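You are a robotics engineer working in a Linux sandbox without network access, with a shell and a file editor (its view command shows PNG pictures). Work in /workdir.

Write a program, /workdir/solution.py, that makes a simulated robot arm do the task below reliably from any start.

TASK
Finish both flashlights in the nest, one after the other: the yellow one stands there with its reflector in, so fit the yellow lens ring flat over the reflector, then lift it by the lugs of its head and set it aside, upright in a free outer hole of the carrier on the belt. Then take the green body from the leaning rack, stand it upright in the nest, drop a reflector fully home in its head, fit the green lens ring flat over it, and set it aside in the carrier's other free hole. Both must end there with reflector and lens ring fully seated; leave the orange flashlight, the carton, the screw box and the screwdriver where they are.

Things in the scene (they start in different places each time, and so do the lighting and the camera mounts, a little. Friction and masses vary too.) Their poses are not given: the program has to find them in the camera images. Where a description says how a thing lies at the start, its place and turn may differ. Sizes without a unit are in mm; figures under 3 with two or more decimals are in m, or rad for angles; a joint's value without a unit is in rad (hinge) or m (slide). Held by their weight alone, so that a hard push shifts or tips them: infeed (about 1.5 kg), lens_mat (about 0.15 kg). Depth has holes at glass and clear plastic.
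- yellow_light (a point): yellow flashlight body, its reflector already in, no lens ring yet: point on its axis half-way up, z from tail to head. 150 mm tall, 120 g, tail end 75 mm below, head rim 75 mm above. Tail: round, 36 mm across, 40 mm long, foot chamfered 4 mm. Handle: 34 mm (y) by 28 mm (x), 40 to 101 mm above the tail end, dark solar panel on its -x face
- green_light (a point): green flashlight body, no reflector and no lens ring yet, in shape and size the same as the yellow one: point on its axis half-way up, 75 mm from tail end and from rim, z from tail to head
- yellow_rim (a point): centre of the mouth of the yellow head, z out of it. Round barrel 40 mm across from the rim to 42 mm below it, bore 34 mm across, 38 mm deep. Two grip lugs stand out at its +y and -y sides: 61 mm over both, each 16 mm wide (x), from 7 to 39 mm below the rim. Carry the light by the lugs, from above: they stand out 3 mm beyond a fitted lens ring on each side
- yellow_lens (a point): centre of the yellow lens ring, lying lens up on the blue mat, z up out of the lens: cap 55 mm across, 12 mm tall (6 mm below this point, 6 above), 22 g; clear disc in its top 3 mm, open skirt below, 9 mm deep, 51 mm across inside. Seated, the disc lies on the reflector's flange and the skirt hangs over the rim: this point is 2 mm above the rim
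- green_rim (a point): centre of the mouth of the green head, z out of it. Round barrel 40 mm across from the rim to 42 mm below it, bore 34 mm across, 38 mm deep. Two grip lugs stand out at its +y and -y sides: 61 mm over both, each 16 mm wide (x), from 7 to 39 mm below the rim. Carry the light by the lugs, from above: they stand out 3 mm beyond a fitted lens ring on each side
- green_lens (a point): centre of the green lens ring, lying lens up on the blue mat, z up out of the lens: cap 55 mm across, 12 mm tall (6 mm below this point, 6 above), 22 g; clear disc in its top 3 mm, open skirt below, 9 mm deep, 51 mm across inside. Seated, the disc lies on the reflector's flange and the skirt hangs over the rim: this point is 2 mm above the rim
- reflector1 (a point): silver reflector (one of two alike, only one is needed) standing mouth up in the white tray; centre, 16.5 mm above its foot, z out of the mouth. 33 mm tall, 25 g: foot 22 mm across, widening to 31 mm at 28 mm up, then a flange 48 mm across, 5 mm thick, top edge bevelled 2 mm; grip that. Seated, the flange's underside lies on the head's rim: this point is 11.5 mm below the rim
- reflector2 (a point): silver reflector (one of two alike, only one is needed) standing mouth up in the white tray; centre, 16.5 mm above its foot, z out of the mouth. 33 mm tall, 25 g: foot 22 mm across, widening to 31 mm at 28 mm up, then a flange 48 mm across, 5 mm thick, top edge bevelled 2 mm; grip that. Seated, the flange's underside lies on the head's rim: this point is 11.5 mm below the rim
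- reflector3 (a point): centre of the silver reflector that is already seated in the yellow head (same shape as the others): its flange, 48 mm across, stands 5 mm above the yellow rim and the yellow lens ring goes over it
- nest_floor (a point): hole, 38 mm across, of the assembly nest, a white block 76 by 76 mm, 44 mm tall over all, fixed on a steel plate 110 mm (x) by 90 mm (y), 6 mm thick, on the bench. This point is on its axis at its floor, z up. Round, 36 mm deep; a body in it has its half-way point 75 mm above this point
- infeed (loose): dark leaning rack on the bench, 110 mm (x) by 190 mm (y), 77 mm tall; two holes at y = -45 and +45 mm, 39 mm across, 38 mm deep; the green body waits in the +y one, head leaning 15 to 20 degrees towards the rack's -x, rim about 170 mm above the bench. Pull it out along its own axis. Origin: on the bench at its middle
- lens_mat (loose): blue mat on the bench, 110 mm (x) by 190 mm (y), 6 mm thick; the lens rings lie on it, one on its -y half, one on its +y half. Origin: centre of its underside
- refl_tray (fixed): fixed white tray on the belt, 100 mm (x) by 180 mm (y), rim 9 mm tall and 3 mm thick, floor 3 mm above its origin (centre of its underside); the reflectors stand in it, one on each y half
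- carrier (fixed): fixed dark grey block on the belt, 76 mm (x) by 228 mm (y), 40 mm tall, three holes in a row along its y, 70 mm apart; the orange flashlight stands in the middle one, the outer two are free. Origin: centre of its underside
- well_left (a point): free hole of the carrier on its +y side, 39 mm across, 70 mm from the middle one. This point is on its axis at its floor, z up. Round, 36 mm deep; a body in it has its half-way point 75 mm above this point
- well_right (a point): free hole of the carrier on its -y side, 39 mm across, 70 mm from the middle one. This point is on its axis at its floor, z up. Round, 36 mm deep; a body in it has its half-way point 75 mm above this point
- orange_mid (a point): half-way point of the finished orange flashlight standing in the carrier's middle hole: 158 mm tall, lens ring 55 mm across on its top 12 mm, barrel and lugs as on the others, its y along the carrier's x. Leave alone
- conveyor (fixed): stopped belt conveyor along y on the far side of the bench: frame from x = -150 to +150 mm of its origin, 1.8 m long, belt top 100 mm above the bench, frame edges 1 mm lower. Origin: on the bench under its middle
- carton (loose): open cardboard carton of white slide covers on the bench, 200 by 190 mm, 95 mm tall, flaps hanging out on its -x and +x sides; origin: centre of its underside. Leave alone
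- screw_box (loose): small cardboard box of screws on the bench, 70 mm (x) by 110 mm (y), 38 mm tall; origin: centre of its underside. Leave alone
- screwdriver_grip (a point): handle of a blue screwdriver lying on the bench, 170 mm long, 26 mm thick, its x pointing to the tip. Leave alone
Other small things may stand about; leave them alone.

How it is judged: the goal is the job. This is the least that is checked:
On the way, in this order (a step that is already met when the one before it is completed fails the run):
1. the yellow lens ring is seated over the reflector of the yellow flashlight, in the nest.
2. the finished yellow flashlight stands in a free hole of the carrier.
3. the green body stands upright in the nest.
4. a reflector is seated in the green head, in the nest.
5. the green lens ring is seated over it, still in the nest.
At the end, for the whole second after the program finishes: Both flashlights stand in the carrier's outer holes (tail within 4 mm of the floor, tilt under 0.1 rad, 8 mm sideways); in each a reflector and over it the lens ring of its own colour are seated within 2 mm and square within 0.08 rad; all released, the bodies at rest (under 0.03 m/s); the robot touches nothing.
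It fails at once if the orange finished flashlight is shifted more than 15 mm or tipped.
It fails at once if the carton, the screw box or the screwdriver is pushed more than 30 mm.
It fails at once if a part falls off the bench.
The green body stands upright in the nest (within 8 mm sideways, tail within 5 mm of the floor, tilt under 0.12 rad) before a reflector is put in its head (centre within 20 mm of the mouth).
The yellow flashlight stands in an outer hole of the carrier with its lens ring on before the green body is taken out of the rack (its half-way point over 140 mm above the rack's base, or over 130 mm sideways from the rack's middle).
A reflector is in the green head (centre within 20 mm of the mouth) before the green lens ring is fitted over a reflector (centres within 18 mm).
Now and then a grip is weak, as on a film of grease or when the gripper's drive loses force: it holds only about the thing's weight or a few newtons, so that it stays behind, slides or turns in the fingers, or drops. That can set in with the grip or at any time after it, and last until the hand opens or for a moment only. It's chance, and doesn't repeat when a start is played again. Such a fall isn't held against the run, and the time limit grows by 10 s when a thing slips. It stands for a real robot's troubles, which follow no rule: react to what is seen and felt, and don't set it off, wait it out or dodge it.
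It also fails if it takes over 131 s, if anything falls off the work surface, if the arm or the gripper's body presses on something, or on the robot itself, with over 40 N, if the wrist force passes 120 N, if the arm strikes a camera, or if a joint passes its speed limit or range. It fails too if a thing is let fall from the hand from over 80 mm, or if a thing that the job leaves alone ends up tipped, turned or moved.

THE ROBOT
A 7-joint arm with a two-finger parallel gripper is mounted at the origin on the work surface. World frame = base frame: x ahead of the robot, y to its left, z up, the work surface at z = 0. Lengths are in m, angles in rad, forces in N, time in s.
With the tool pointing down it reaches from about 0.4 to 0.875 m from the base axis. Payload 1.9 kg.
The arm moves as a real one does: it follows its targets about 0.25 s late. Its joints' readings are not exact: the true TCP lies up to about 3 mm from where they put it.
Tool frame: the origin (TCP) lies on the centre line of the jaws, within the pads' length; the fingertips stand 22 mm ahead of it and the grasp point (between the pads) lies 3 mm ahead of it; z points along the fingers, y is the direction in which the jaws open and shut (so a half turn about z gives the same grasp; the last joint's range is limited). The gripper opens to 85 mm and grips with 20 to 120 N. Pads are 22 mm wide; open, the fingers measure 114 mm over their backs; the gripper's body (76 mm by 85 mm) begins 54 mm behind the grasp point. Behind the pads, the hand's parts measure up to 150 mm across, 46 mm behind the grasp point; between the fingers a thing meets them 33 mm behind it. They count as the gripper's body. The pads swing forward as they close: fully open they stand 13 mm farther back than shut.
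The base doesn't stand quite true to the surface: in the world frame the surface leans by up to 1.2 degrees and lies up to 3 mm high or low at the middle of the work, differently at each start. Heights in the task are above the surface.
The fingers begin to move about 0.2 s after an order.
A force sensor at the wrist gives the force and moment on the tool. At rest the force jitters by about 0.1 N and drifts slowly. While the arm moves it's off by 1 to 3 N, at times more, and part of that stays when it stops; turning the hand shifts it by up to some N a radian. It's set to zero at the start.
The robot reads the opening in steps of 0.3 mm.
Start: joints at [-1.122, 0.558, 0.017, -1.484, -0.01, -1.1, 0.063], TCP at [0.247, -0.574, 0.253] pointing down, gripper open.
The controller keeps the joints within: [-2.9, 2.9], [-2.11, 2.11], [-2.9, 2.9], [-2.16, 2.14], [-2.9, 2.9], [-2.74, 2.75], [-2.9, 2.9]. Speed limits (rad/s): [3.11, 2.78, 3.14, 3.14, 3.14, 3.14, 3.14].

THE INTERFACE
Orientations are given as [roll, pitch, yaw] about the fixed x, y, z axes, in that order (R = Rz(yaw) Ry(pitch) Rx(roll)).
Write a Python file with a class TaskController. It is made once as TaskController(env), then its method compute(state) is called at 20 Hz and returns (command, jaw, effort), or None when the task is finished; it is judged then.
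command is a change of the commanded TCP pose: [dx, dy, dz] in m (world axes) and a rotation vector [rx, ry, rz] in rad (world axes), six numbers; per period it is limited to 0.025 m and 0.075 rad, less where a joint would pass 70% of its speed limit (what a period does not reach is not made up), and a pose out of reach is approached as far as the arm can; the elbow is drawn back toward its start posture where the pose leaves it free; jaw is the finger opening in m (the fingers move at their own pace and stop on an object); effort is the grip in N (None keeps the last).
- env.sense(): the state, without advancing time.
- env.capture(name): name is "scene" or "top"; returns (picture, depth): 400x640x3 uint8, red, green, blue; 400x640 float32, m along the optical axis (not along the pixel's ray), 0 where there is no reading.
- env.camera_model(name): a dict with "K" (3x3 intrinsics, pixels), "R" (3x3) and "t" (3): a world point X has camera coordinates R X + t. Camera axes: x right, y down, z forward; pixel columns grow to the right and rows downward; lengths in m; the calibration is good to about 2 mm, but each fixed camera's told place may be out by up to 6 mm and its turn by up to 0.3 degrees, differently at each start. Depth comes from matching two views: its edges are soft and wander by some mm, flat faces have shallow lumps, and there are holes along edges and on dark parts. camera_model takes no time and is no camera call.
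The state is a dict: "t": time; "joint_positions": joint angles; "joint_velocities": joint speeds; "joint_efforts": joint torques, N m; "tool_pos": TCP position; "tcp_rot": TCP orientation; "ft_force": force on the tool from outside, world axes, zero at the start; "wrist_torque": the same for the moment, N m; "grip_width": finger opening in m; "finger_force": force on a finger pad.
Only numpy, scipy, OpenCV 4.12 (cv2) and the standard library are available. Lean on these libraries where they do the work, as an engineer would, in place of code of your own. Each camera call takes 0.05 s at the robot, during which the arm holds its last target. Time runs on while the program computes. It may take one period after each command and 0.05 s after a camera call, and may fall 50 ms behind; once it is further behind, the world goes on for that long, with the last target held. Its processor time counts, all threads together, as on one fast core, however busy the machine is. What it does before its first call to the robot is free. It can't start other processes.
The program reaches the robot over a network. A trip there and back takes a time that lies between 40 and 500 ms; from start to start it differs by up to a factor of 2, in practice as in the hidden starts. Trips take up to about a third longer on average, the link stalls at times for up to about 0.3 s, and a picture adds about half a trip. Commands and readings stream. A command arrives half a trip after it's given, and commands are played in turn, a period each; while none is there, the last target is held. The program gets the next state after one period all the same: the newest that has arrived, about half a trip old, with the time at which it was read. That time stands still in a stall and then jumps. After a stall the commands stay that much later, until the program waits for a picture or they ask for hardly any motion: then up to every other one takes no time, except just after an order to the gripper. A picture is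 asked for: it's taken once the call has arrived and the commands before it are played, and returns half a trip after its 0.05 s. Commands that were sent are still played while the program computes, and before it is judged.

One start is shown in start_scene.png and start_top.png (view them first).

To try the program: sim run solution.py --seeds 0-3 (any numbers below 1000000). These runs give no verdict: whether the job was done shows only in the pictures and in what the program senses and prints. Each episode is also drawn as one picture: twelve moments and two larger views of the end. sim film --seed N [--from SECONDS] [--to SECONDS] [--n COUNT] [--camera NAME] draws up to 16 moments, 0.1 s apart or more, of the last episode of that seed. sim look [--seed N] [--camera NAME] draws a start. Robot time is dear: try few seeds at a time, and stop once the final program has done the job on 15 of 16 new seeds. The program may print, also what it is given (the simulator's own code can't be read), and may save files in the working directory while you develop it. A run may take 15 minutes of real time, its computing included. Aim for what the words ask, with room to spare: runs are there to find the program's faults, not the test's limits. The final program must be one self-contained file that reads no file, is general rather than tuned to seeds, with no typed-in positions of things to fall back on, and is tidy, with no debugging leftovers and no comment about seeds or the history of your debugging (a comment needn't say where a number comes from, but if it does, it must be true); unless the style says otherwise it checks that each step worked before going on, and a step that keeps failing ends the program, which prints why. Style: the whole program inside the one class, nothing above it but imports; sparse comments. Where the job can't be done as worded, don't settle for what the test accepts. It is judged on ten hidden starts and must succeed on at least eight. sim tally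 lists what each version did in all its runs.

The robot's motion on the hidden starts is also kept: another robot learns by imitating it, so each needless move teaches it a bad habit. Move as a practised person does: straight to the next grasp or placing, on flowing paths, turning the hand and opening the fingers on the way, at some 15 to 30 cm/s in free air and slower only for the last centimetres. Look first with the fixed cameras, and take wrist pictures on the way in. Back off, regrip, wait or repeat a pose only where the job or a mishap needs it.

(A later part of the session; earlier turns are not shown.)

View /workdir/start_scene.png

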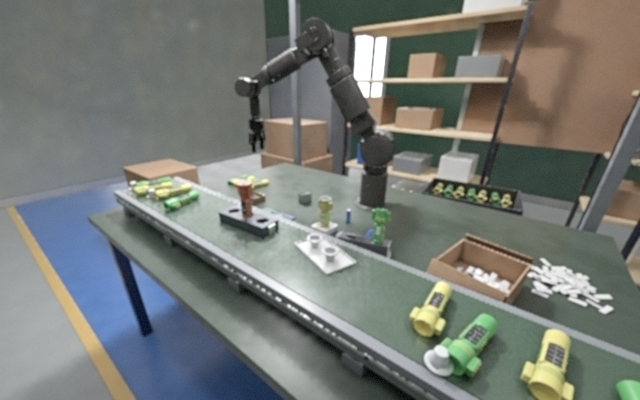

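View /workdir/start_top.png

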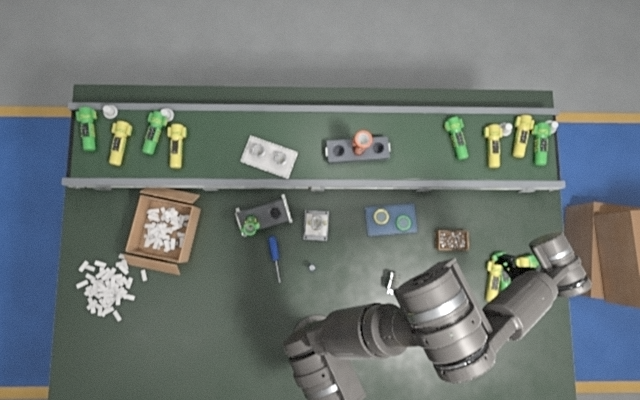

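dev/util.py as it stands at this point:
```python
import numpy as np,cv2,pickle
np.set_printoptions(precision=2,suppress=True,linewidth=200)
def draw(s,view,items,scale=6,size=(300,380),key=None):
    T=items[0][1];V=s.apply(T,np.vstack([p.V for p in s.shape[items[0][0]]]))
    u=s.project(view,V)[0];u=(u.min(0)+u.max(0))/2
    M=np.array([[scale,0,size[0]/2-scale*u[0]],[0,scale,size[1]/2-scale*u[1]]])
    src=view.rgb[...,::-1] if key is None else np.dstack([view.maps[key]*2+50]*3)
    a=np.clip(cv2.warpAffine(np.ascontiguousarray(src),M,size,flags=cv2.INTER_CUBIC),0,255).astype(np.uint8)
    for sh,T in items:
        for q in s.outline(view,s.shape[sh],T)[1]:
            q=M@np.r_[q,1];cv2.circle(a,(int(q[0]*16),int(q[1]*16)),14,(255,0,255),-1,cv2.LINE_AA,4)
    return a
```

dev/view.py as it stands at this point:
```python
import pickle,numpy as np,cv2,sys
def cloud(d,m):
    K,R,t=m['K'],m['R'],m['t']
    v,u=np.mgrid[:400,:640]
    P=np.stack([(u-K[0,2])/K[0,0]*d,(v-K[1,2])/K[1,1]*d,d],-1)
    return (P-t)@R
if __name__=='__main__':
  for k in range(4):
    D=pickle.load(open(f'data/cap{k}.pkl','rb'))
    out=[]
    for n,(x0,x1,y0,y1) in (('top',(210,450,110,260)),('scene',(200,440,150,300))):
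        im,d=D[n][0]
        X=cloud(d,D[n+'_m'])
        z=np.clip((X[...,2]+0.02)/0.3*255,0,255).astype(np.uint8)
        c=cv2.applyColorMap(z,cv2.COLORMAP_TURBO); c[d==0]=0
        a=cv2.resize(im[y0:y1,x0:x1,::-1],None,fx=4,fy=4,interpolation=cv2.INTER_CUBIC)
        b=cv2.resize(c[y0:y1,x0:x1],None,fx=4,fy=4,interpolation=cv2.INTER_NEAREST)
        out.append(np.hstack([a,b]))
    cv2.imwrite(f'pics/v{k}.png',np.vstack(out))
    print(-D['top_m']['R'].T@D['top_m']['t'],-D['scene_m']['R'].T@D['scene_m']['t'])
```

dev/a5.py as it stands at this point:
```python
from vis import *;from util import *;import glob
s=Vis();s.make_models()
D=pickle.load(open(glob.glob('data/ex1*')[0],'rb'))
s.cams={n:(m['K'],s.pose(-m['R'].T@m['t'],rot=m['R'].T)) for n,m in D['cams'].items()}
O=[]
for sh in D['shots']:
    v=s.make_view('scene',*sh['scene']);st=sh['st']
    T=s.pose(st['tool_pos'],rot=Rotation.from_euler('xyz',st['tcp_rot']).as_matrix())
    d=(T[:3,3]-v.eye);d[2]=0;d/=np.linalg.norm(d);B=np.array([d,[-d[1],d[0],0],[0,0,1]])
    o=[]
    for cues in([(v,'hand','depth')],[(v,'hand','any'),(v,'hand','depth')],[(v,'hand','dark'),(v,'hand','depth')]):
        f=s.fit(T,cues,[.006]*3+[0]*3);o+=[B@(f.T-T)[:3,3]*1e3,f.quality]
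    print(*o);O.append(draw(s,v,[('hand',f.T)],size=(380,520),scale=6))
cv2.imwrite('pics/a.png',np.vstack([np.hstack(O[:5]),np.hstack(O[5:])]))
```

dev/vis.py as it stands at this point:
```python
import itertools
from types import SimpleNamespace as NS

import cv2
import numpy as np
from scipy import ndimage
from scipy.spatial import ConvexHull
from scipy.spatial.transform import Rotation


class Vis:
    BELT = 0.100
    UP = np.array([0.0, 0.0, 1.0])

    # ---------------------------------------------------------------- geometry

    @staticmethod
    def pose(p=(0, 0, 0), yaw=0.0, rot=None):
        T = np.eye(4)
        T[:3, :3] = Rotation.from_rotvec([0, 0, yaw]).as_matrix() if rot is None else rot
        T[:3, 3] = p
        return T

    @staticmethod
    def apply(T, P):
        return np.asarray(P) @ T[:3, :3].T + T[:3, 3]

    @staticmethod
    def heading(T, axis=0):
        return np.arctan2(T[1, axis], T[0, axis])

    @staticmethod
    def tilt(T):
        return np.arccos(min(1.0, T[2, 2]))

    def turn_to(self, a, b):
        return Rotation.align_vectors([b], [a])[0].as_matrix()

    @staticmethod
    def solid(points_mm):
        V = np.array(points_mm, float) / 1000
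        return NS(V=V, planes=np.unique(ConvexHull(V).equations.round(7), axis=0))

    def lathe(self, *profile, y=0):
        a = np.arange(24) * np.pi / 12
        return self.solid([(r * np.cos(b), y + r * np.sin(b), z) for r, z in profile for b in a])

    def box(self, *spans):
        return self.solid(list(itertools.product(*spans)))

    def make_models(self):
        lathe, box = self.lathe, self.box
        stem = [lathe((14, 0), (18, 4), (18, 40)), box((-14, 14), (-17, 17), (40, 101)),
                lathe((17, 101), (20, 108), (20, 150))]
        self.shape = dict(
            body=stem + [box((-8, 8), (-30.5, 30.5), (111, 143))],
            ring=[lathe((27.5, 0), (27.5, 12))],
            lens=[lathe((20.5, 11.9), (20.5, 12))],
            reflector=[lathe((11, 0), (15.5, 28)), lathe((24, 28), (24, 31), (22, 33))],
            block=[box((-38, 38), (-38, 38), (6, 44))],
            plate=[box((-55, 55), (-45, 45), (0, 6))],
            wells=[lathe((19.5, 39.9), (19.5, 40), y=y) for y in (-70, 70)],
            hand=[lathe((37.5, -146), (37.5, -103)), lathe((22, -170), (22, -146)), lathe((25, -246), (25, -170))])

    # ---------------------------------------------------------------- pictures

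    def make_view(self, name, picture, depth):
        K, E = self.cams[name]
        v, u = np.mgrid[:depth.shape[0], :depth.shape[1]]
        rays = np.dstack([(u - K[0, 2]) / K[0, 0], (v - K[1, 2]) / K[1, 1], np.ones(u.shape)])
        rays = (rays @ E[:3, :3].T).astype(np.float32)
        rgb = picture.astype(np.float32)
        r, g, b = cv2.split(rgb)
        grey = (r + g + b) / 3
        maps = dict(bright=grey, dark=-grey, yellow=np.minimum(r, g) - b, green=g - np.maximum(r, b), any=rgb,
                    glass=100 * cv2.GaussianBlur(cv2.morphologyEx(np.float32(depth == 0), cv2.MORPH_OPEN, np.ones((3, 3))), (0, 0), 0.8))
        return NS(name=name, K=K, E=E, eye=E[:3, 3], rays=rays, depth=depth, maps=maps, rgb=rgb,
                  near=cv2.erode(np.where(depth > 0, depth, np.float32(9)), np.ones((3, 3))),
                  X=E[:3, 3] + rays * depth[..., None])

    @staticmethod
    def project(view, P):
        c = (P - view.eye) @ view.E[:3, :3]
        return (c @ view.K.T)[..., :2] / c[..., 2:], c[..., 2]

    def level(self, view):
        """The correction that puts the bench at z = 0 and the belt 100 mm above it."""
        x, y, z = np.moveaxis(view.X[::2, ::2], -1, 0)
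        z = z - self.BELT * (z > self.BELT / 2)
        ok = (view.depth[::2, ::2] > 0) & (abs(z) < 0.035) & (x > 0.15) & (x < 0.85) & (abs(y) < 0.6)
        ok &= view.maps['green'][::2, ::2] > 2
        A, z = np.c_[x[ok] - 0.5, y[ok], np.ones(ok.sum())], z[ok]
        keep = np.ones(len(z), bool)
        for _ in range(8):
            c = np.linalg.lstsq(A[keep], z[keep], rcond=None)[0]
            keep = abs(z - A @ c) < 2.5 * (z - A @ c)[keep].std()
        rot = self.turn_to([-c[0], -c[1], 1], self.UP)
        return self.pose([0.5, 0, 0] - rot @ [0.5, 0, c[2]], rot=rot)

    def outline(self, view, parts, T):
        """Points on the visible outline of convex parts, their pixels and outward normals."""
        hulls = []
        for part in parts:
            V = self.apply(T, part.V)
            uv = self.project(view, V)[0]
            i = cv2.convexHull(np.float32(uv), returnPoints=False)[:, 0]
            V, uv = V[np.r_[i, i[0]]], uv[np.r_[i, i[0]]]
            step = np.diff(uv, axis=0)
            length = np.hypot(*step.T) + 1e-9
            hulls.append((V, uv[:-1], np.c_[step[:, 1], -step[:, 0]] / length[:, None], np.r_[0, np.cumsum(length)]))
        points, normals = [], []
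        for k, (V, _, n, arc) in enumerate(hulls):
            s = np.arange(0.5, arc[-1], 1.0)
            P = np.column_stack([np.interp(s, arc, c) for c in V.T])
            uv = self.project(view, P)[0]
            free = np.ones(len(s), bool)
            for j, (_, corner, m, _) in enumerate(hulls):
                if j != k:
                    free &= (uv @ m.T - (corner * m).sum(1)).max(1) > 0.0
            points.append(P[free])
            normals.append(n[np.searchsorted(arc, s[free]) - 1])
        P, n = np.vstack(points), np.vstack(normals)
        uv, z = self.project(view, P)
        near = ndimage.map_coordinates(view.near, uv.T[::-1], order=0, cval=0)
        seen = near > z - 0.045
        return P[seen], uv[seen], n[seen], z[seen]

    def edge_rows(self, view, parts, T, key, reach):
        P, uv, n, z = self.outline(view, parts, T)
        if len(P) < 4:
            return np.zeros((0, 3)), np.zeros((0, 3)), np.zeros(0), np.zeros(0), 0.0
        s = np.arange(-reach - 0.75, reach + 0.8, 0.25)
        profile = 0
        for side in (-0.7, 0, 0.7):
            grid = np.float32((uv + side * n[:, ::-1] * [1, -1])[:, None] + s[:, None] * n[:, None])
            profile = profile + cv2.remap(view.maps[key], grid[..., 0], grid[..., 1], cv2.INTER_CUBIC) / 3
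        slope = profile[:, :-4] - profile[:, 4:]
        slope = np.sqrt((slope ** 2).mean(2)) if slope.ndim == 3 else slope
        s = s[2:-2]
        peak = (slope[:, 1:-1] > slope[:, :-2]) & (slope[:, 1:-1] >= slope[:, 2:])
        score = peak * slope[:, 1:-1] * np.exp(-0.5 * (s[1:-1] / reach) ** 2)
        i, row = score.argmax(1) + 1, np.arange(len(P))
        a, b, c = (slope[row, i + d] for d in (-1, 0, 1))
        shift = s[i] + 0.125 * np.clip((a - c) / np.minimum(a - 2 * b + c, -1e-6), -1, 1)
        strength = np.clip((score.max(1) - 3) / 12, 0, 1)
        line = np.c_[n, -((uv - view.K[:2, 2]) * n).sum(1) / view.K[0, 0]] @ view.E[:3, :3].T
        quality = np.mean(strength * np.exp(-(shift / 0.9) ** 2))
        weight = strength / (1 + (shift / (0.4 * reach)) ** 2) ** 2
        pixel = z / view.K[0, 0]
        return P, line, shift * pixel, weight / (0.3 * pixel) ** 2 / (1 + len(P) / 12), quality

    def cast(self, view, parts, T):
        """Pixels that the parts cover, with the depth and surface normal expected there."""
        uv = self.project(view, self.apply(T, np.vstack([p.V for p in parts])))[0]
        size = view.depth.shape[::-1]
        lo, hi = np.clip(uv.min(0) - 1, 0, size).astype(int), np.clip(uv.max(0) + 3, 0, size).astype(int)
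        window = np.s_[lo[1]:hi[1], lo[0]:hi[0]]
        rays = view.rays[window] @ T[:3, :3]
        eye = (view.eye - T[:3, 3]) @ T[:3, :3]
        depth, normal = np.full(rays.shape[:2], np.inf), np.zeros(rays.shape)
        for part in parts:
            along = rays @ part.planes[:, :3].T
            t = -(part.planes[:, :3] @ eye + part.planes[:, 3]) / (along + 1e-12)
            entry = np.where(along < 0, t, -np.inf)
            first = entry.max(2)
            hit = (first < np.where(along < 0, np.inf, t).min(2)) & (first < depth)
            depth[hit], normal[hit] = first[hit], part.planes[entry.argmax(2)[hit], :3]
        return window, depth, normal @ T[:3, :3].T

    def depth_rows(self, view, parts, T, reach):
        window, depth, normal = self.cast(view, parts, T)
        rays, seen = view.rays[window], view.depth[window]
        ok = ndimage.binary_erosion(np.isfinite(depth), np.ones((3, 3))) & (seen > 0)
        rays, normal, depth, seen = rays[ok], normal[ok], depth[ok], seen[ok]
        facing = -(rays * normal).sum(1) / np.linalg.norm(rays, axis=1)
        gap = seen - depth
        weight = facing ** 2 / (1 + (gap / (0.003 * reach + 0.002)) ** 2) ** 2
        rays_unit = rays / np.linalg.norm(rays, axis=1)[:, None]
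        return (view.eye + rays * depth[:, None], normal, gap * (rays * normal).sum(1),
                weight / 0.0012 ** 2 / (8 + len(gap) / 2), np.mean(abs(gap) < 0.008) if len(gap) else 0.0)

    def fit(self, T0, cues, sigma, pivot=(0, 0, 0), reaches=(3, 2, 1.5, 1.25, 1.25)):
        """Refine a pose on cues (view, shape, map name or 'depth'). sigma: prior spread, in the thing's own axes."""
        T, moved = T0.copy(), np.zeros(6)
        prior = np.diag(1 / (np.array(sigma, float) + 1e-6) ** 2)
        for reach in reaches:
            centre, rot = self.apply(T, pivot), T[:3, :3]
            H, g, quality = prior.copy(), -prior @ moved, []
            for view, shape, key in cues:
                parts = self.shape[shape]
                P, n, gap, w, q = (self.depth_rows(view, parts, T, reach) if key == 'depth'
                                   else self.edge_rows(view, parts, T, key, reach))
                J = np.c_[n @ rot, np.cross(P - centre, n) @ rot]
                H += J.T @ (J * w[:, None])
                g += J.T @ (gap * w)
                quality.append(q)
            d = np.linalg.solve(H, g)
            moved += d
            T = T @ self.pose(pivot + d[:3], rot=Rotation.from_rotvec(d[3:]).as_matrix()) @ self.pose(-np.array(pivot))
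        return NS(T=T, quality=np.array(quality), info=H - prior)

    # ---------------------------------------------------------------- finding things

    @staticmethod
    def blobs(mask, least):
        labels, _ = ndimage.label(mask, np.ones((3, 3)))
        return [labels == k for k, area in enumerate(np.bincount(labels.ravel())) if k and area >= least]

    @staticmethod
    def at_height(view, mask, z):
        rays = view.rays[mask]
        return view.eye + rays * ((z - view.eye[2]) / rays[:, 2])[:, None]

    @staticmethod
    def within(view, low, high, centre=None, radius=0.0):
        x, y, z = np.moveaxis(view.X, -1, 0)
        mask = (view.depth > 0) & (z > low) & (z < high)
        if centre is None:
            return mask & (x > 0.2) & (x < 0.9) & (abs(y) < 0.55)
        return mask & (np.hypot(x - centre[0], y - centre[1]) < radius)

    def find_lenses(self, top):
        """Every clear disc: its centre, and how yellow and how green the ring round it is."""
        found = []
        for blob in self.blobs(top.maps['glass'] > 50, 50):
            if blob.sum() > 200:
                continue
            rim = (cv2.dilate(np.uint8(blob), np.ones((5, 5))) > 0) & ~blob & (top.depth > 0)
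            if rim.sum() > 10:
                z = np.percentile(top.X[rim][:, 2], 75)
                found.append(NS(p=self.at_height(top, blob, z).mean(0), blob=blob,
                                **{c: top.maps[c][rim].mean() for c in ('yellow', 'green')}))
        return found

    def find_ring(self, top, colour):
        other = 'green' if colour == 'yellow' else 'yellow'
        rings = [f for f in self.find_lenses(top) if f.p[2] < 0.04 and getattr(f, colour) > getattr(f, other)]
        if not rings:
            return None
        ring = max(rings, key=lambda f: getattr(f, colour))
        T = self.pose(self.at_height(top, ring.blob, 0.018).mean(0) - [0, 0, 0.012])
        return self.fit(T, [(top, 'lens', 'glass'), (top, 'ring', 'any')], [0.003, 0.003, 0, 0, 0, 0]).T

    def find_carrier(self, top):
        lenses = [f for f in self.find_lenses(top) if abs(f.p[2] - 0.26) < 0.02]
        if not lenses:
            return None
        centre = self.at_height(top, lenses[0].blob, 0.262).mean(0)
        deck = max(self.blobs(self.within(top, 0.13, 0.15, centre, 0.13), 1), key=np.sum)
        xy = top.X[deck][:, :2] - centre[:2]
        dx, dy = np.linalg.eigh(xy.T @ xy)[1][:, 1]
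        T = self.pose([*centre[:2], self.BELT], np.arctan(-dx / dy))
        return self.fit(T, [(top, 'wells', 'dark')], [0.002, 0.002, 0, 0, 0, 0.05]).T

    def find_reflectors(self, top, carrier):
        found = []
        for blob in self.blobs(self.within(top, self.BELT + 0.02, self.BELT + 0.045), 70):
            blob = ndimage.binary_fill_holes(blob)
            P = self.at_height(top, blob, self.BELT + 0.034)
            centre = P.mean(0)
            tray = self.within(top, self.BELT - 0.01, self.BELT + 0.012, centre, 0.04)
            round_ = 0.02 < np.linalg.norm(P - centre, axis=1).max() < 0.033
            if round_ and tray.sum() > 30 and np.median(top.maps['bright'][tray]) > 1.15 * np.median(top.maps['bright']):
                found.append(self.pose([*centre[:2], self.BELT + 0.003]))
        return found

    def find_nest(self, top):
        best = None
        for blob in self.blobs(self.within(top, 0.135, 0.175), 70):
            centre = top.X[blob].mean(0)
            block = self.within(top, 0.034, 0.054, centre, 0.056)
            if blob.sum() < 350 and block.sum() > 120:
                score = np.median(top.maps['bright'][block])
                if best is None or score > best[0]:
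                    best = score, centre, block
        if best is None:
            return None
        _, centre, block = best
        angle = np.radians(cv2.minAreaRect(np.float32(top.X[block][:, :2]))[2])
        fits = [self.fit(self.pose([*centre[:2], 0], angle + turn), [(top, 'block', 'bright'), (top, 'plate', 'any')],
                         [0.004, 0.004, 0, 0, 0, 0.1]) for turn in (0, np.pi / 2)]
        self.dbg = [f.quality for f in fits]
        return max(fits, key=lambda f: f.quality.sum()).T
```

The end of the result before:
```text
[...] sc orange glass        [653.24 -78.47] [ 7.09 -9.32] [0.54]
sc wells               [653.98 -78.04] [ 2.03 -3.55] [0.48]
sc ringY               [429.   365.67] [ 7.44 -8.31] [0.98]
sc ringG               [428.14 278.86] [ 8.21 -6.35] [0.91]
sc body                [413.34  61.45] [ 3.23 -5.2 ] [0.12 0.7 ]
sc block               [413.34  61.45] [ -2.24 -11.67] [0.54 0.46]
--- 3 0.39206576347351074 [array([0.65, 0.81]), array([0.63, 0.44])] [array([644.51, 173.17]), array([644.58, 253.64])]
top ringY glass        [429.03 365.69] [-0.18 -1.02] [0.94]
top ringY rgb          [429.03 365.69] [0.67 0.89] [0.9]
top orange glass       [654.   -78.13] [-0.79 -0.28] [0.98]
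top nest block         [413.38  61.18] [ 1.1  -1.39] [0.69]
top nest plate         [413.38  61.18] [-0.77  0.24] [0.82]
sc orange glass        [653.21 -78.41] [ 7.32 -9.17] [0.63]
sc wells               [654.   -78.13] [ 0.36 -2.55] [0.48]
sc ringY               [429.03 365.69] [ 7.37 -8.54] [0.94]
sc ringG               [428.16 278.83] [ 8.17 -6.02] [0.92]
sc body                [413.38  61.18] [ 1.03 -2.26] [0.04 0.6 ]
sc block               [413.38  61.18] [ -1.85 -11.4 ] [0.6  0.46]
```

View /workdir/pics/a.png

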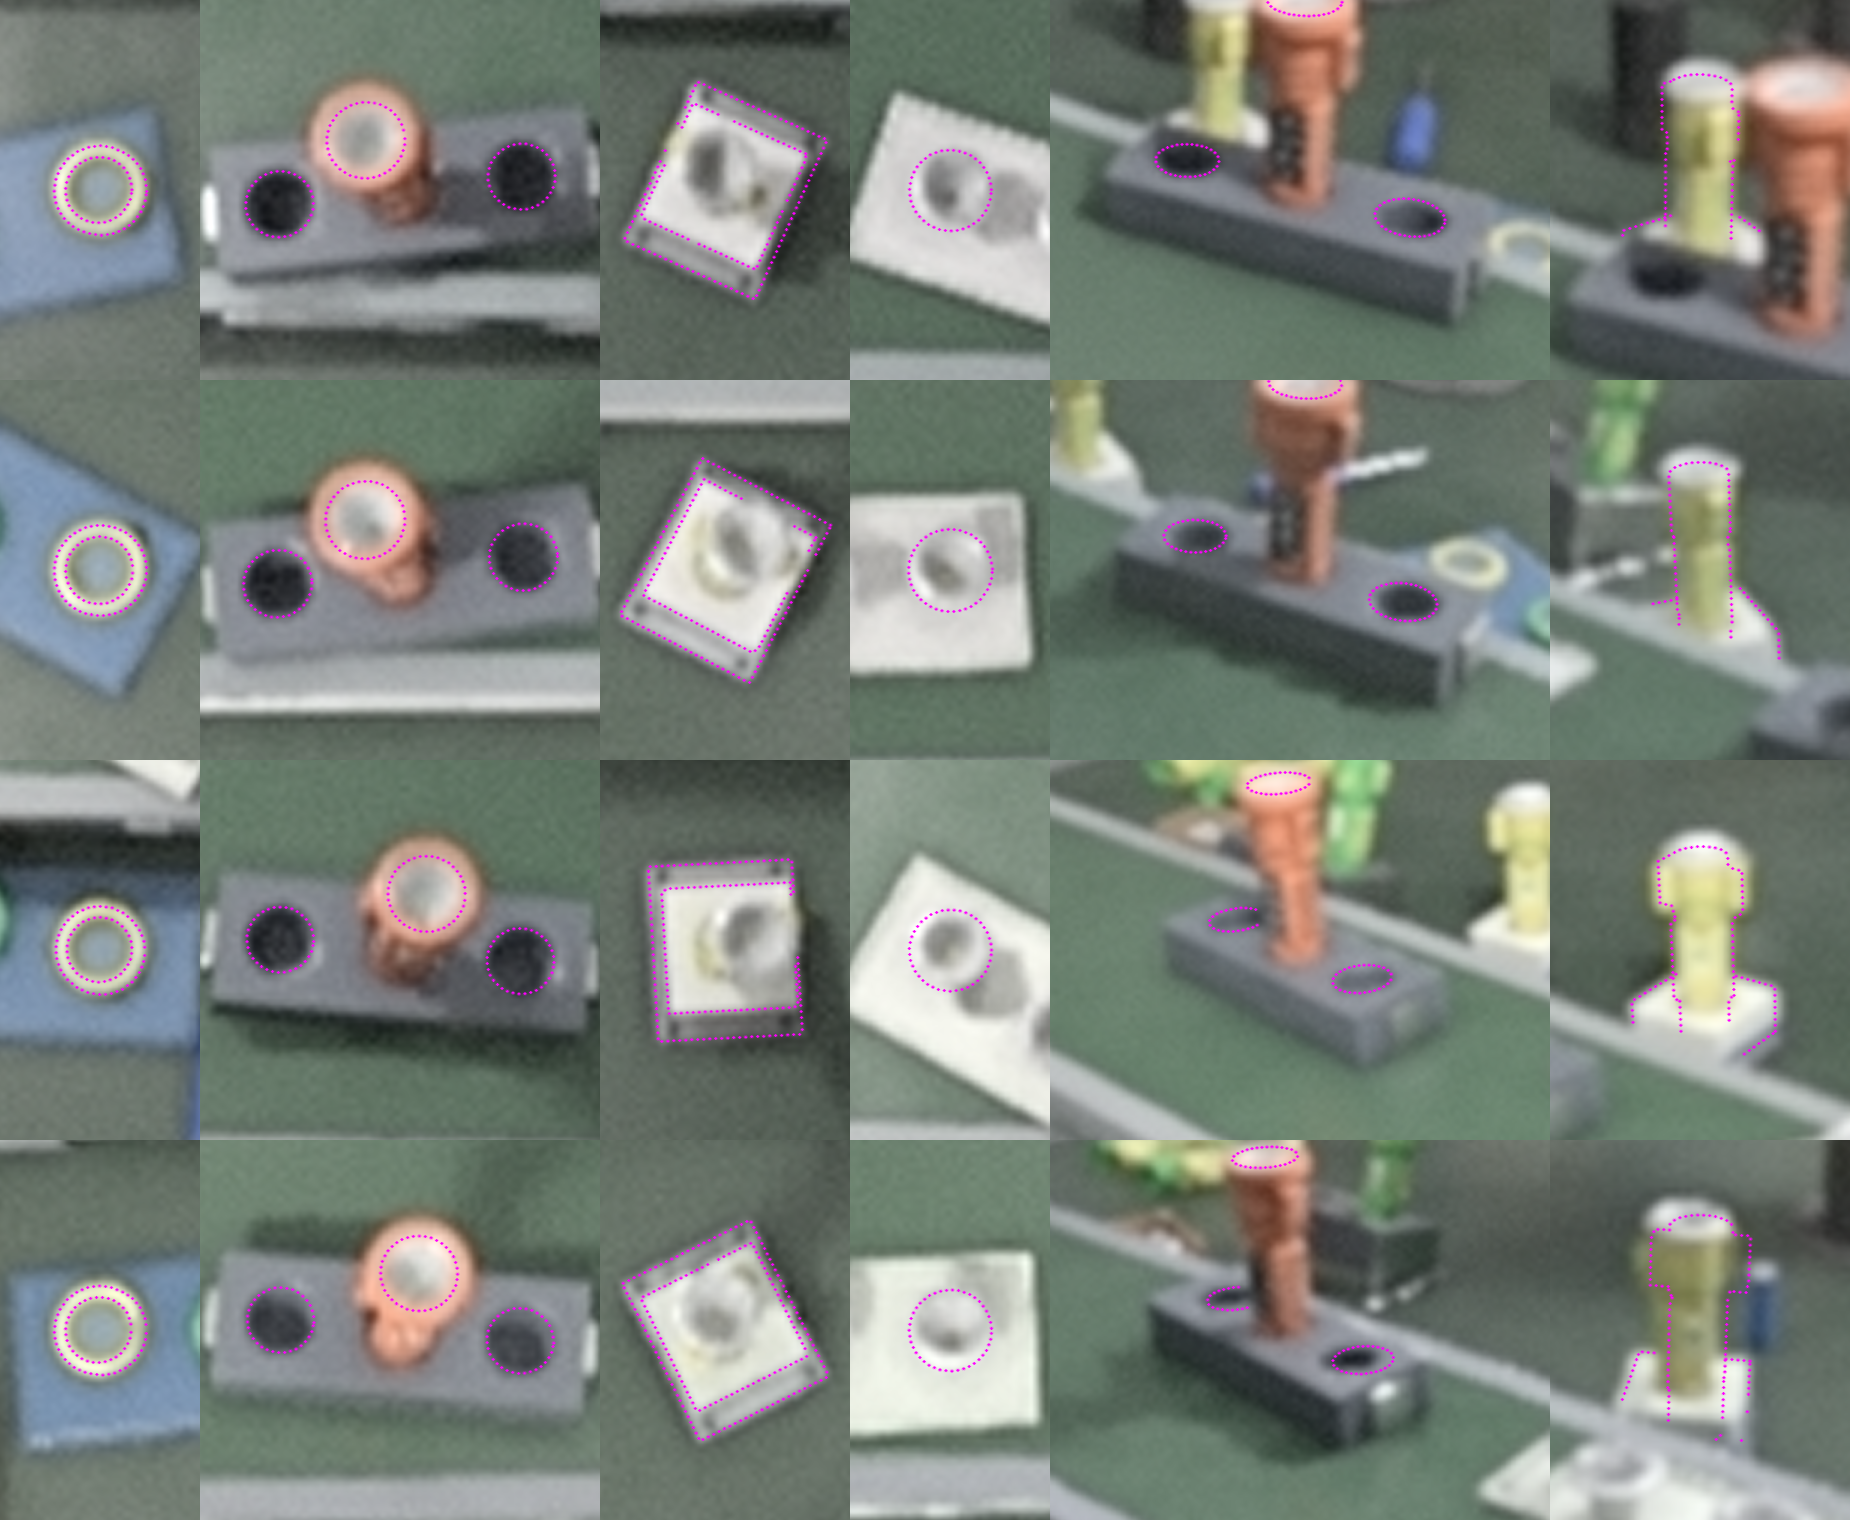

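```bash
cd /workdir; cat > dev/a7.py <<'E'
from vis import *;from util import *;import glob,time
s=Vis();s.make_models();rows=[]
for r in(17,19,20,21,22,24,27.5):s.shape[r]=[s.lathe((r,11.9),(r,12))]
for k in range(4):
    D=pickle.load(open(f'data/cap{k}.pkl','rb'));fr=0
    s.cams={n:(D[n+'_m']['K'],s.pose(-D[n+'_m']['R'].T@D[n+'_m']['t'],rot=D[n+'_m']['R'].T)) for n in('top','scene')}
    V={}
    for n in s.cams:
        K,E=s.cams[n];s.cams[n]=(K,s.level(s.make_view(n,*D[n][fr]))@E);V[n]=s.make_view(n,*D[n][fr])
    top,sc=V['top'],V['scene']
    ry,rg,car=s.find_ring(top,'yellow'),s.find_ring(top,'green'),s.find_carrier(top)
    xy=[.01,.01,0,0,0,0];row=[]
    for v in(top,sc):
      v.maps['inv']=-v.maps['bright']
      for nm,T in(('Y',ry),('G',rg),('O',car@s.pose([0,0,.15]))):
        f=s.fit(T,[(v,'lens','glass')],xy,reaches=(4,3,2,1.5,1.25,1.25));T=f.T
        if f.quality[0]<.3: row.append(np.zeros((250,300,3),np.uint8));continue
        px=lambda T:s.project(v,s.apply(T,[0,0,.012]))[0]
        o=[]
        for sh,key in((27.5,'bright'),(17,'inv' if nm!='O' else 'bright')):
            f=s.fit(T,[(v,sh,key)],xy,reaches=(1.5,1.25,1.25,1.25));o+=[px(f.T)-px(T),f.quality]
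        g=s.edge_rows(v,s.shape['lens'],T,'glass',2)[2]
        print(k,v.name,nm,px(T),*o,'rad',g.mean()*1e3)
        a=draw(s,v,[(27.5,T),(17,T)],scale=12 if v is top else 9,size=(300,250));row.append(a)
    rows.append(np.hstack(row))
cv2.imwrite('pics/a.png',np.vstack(rows))
E
python3 dev/a7.py
```

View /workdir/pics/a.png

```text
0 top Y [228.74 220.9 ] [-0.14 -0.38] [0.88] [0.04 0.16] [0.54] rad 0.26760204383157177
0 top G [200.99 228.99] [-0.14 -0.51] [0.91] [-0.39  0.4 ] [0.32] rad 0.014621522103536382
0 top O [241.19 153.16] [-0.16 -0.6 ] [0.93] [ 0.94 -0.93] [0.16] rad 0.36983410931102556
0 scene Y [404.44 252.03] [ 0.33 -0.97] [0.81] [ 0.07 -0.05] [0.96] rad -0.025112346460752513
0 scene G [437.13 257.28] [0.08 0.66] [0.58] [ 0.28 -0.02] [0.31] rad -0.6319869237385052
0 scene O [359.12 202.46] [0.25 0.21] [0.58] [-0.78 -0.23] [0.05] rad 0.5356003597806313
1 top Y [260.81 236.62] [-0.34 -0.25] [0.88] [0.09 0.26] [0.52] rad 0.3830777793355069
1 top G [235.77 229.43] [-0.36 -0.38] [0.98] [-0.32  0.62] [0.35] rad 0.13441477233634133
1 top O [250.2  153.85] [-0.17 -0.55] [0.9] [-0.34 -0.76] [0.39] rad 0.1409644982718585
1 scene Y [373.07 236.59] [ 0.39 -0.67] [0.54] [-0.22  0.1 ] [0.89] rad -0.184773033858638
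1 scene G [392.84 248.  ] [-0.17  0.09] [0.65] [-0.31 -0.39] [0.28] rad -0.2141470731809082
1 scene O [340.47 200.48] [0.31 0.16] [0.76] [0. 0.] [0.] rad 0.3252132784744664
2 top Y [273.07 199.88] [-0.02 -0.36] [0.83] [-0.07  0.2 ] [0.56] rad 0.31287098816462866
2 top G [250.03 195.23] [-0.13 -0.5 ] [0.96] [-0.26  0.24] [0.28] rad 0.38806383006923767
2 top O [365.01 131.48] [-0.2  -0.56] [0.94] [ 0.64 -0.29] [0.43] rad 0.12382338377913571
2 scene O [252.26 182.14] [-0.08  0.19] [0.44] [0.36 0.18] [0.33] rad 1.8489220428157362
3 top Y [226.72 222.37] [-0.14  0.23] [0.8] [0.38 0.16] [0.64] rad -0.5141060080172548
3 top G [249.8  222.19] [-0.1 -0.1] [0.96] [-0.41  0.64] [0.38] rad 0.1766933238837039
3 top O [349.08 143.48] [-0.04 -0.52] [0.77] [ 0.24 -1.21] [0.23] rad 0.08133935382863935
3 scene Y [402.63 257.99] [-0.2  -1.21] [0.99] [-0.4  -0.51] [0.97] rad -0.1209221929457438
3 scene G [378.92 249.64] [-0.72 -0.93] [0.59] [-0.54 -0.48] [0.08] rad -0.5162564319515336
3 scene O [252.85 180.3 ] [0.31 0.3 ] [0.51] [-0.41  0.83] [0.16] rad 0.14711748437429373
```

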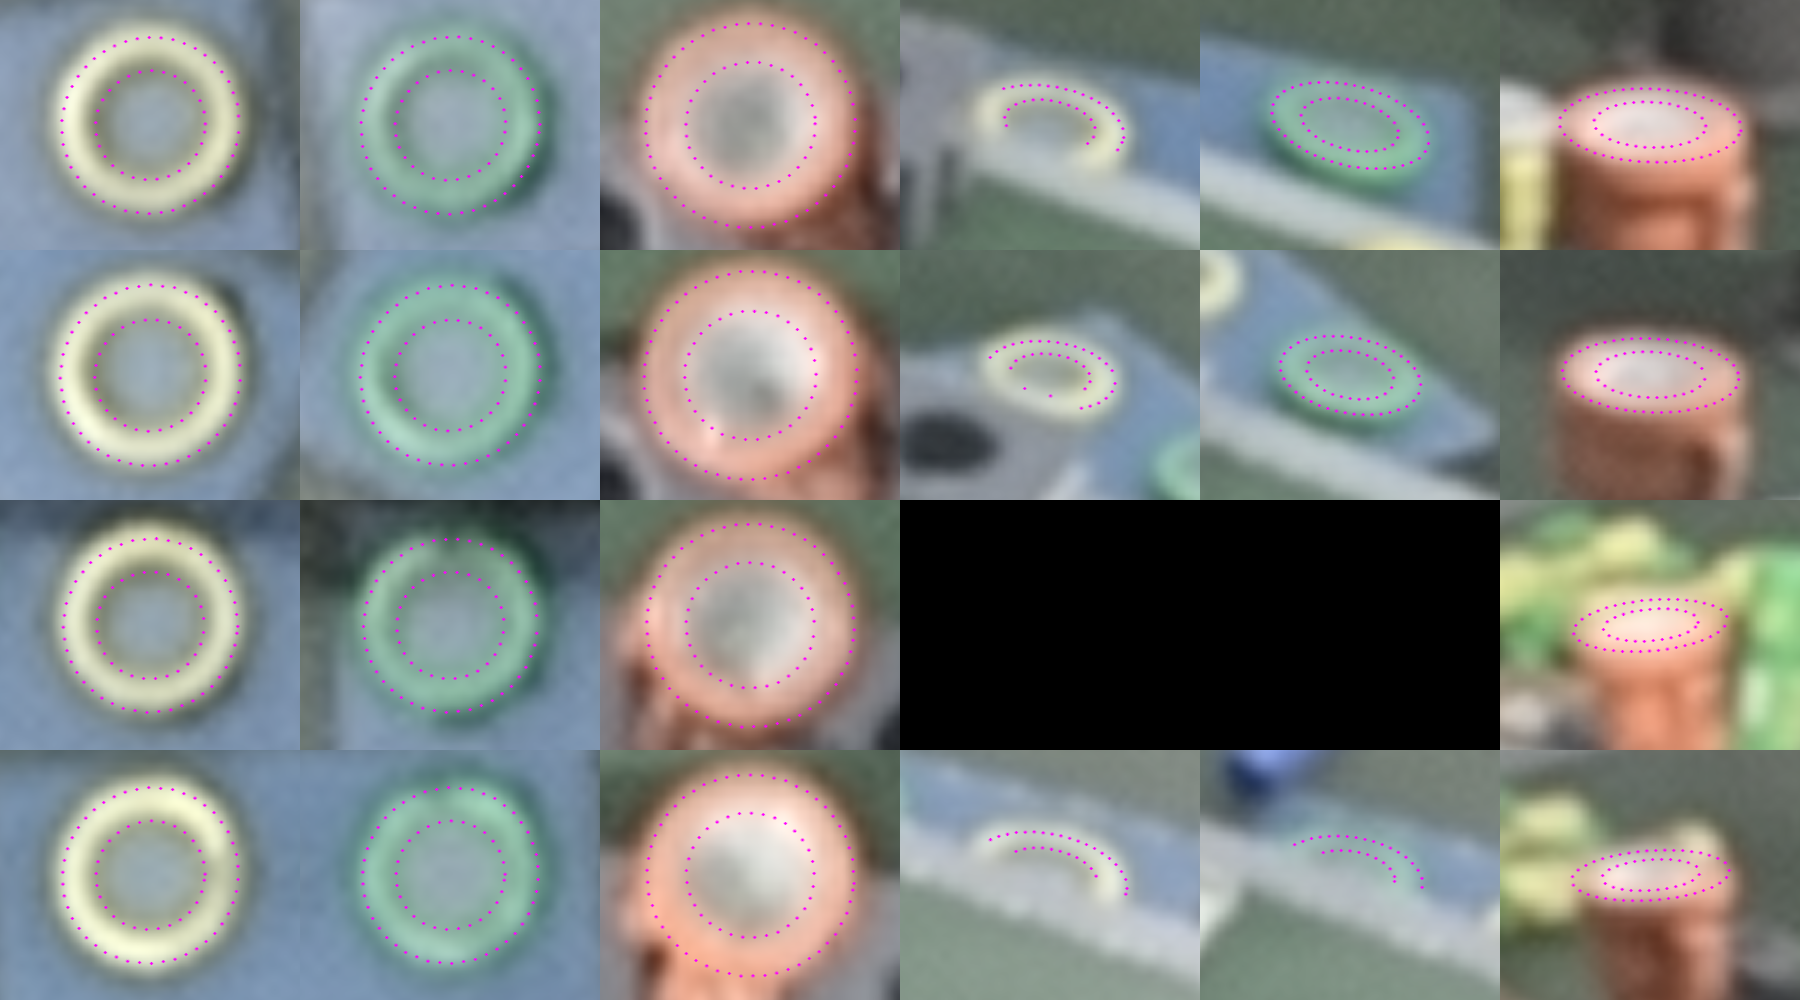

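```bash
cd /workdir; python3 - <<'E'
s=open('dev/vis.py').read()
a=s.index("    def make_view");b=s.index("    @staticmethod\n    def project")
s=s[:a]+'''    def make_view(self, name, picture, depth):
        K, E = self.cams[name]
        du, dv = self.DEPTH_OFFSET
        v, u = np.indices(depth.shape, np.float32)
        rays = np.dstack([(u + du - K[0, 2]) / K[0, 0], (v + dv - K[1, 2]) / K[1, 1], np.ones_like(u)]) @ E[:3, :3].T
        rgb = np.float32(picture)
        r, g, b = cv2.split(rgb)
        grey = (r + g + b) / 3
        glass = cv2.morphologyEx(np.float32(depth == 0), cv2.MORPH_OPEN, np.ones((3, 3)))
        glass = cv2.remap(cv2.GaussianBlur(100 * glass, (0, 0), 0.7), u - du, v - dv, cv2.INTER_LINEAR)
        maps = dict(bright=grey, dark=-grey, any=rgb, glass=glass,
                    yellow=np.minimum(r, g) - b, green=g - np.maximum(r, b), orange=r - g)
        return NS(name=name, K=K, E=E, eye=E[:3, 3], rays=rays, depth=depth, maps=maps, rgb=rgb,
                  near=cv2.erode(np.where(depth > 0, depth, np.float32(9)), np.ones((3, 3))),
                  X=E[:3, 3] + rays * depth[..., None])

'''+s[b:]
s=s.replace("    UP =","    DEPTH_OFFSET = (-0.125, -0.375)\n    UP =")
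open('dev/vis.py','w').write(s)
E
cat > dev/a8.py <<'E'
from vis import *;from util import *;import glob,time
s=Vis();s.make_models();rows=[]
for k in range(4):
    D=pickle.load(open(f'data/cap{k}.pkl','rb'));fr=0
    s.cams={n:(D[n+'_m']['K'],s.pose(-D[n+'_m']['R'].T@D[n+'_m']['t'],rot=D[n+'_m']['R'].T)) for n in('top','scene')}
    V={}
    for n in s.cams:
        K,E=s.cams[n];s.cams[n]=(K,s.level(s.make_view(n,*D[n][fr]))@E);V[n]=s.make_view(n,*D[n][fr])
    top,sc=V['top'],V['scene']
    nest=s.find_nest(top);T=nest@s.pose([0,0,.008])
    g=max(s.blobs(s.within(top,.09,.2)&(top.maps['green']>25)&(top.X[...,0]<.55),20),key=np.sum);G=top.X[g].mean(0)
    rack=max(s.blobs(s.within(top,.04,.085,G,.17),20),key=np.sum);rack=ndimage.binary_erosion(rack,iterations=2)&(top.maps['green']<10)
    P=top.X[rack];w=np.ones(len(P),bool);A=np.c_[P[:,:2]-G[:2],np.ones(len(P))]
    for i in range(5):
        c=np.linalg.lstsq(A[w],P[w,2],rcond=None)[0];r=P[:,2]-A@c;w=abs(r)<2.2*r[w].std()
    print('rack slope',np.degrees(np.arctan(np.hypot(*c[:2]))),'dir',np.degrees(np.arctan2(c[1],c[0])),c[2],cv2.minAreaRect(np.float32(P[:,:2]*1e3)),G*1e3,'nest yaw',np.degrees(s.heading(nest)))
    row=[]
    for p,key in((T[:3,3]+[0,0,.14],'yellow'),(G,'green')):
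      for v in(top,sc):
        u=s.project(v,p)[0];M=np.array([[7,0,120-7*u[0]],[0,7,120-7*u[1]]])
        z=np.where(v.depth>0,(v.X[...,2]-.08)*2550 if v is top else 128+(v.depth-s.project(v,p)[1])*2500,0)
        for m in(v.maps[key]*3+20,z):
            row.append(cv2.applyColorMap(np.clip(cv2.warpAffine(np.float32(m),M,(240,300),flags=0),0,255).astype(np.uint8),cv2.COLORMAP_TURBO))
    rows.append(np.hstack(row))
cv2.imwrite('pics/a.png',np.vstack(rows))
E
python3 dev/a8.py
```

View /workdir/pics/a.png

```text
rack slope 15.872630475430759 dir -26.69663505262022 0.05602681118126865 ((370.9129333496094, -273.92279052734375), (168.52468872070312, 68.67639923095703), 62.53007125854492) [ 363.32 -220.05  144.3 ] nest yaw 156.31272973595378
rack slope 14.3362660453237 dir -16.04648681173044 0.057060861377967106 ((355.58831787109375, -346.6739501953125), (174.21438598632812, 70.50940704345703), 73.35784149169922) [ 338.2  -296.89  143.51] nest yaw 152.32600744688227
rack slope 15.290346593868696 dir -2.3916112645054177 0.05695858512823347 ((452.5793762207031, -366.3082275390625), (173.33041381835938, 69.5046157836914), 85.80023193359375) [ 425.45 -321.54  144.4 ] nest yaw 4.41742364137607
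rack slope 14.553929309421054 dir -1.089612563555212 0.05680876528708449 ((335.60357666015625, -344.54296875), (174.21946716308594, 71.03659057617188), 87.06929779052734) [ 304.74 -298.43  145.99] nest yaw 25.559329182906218
```

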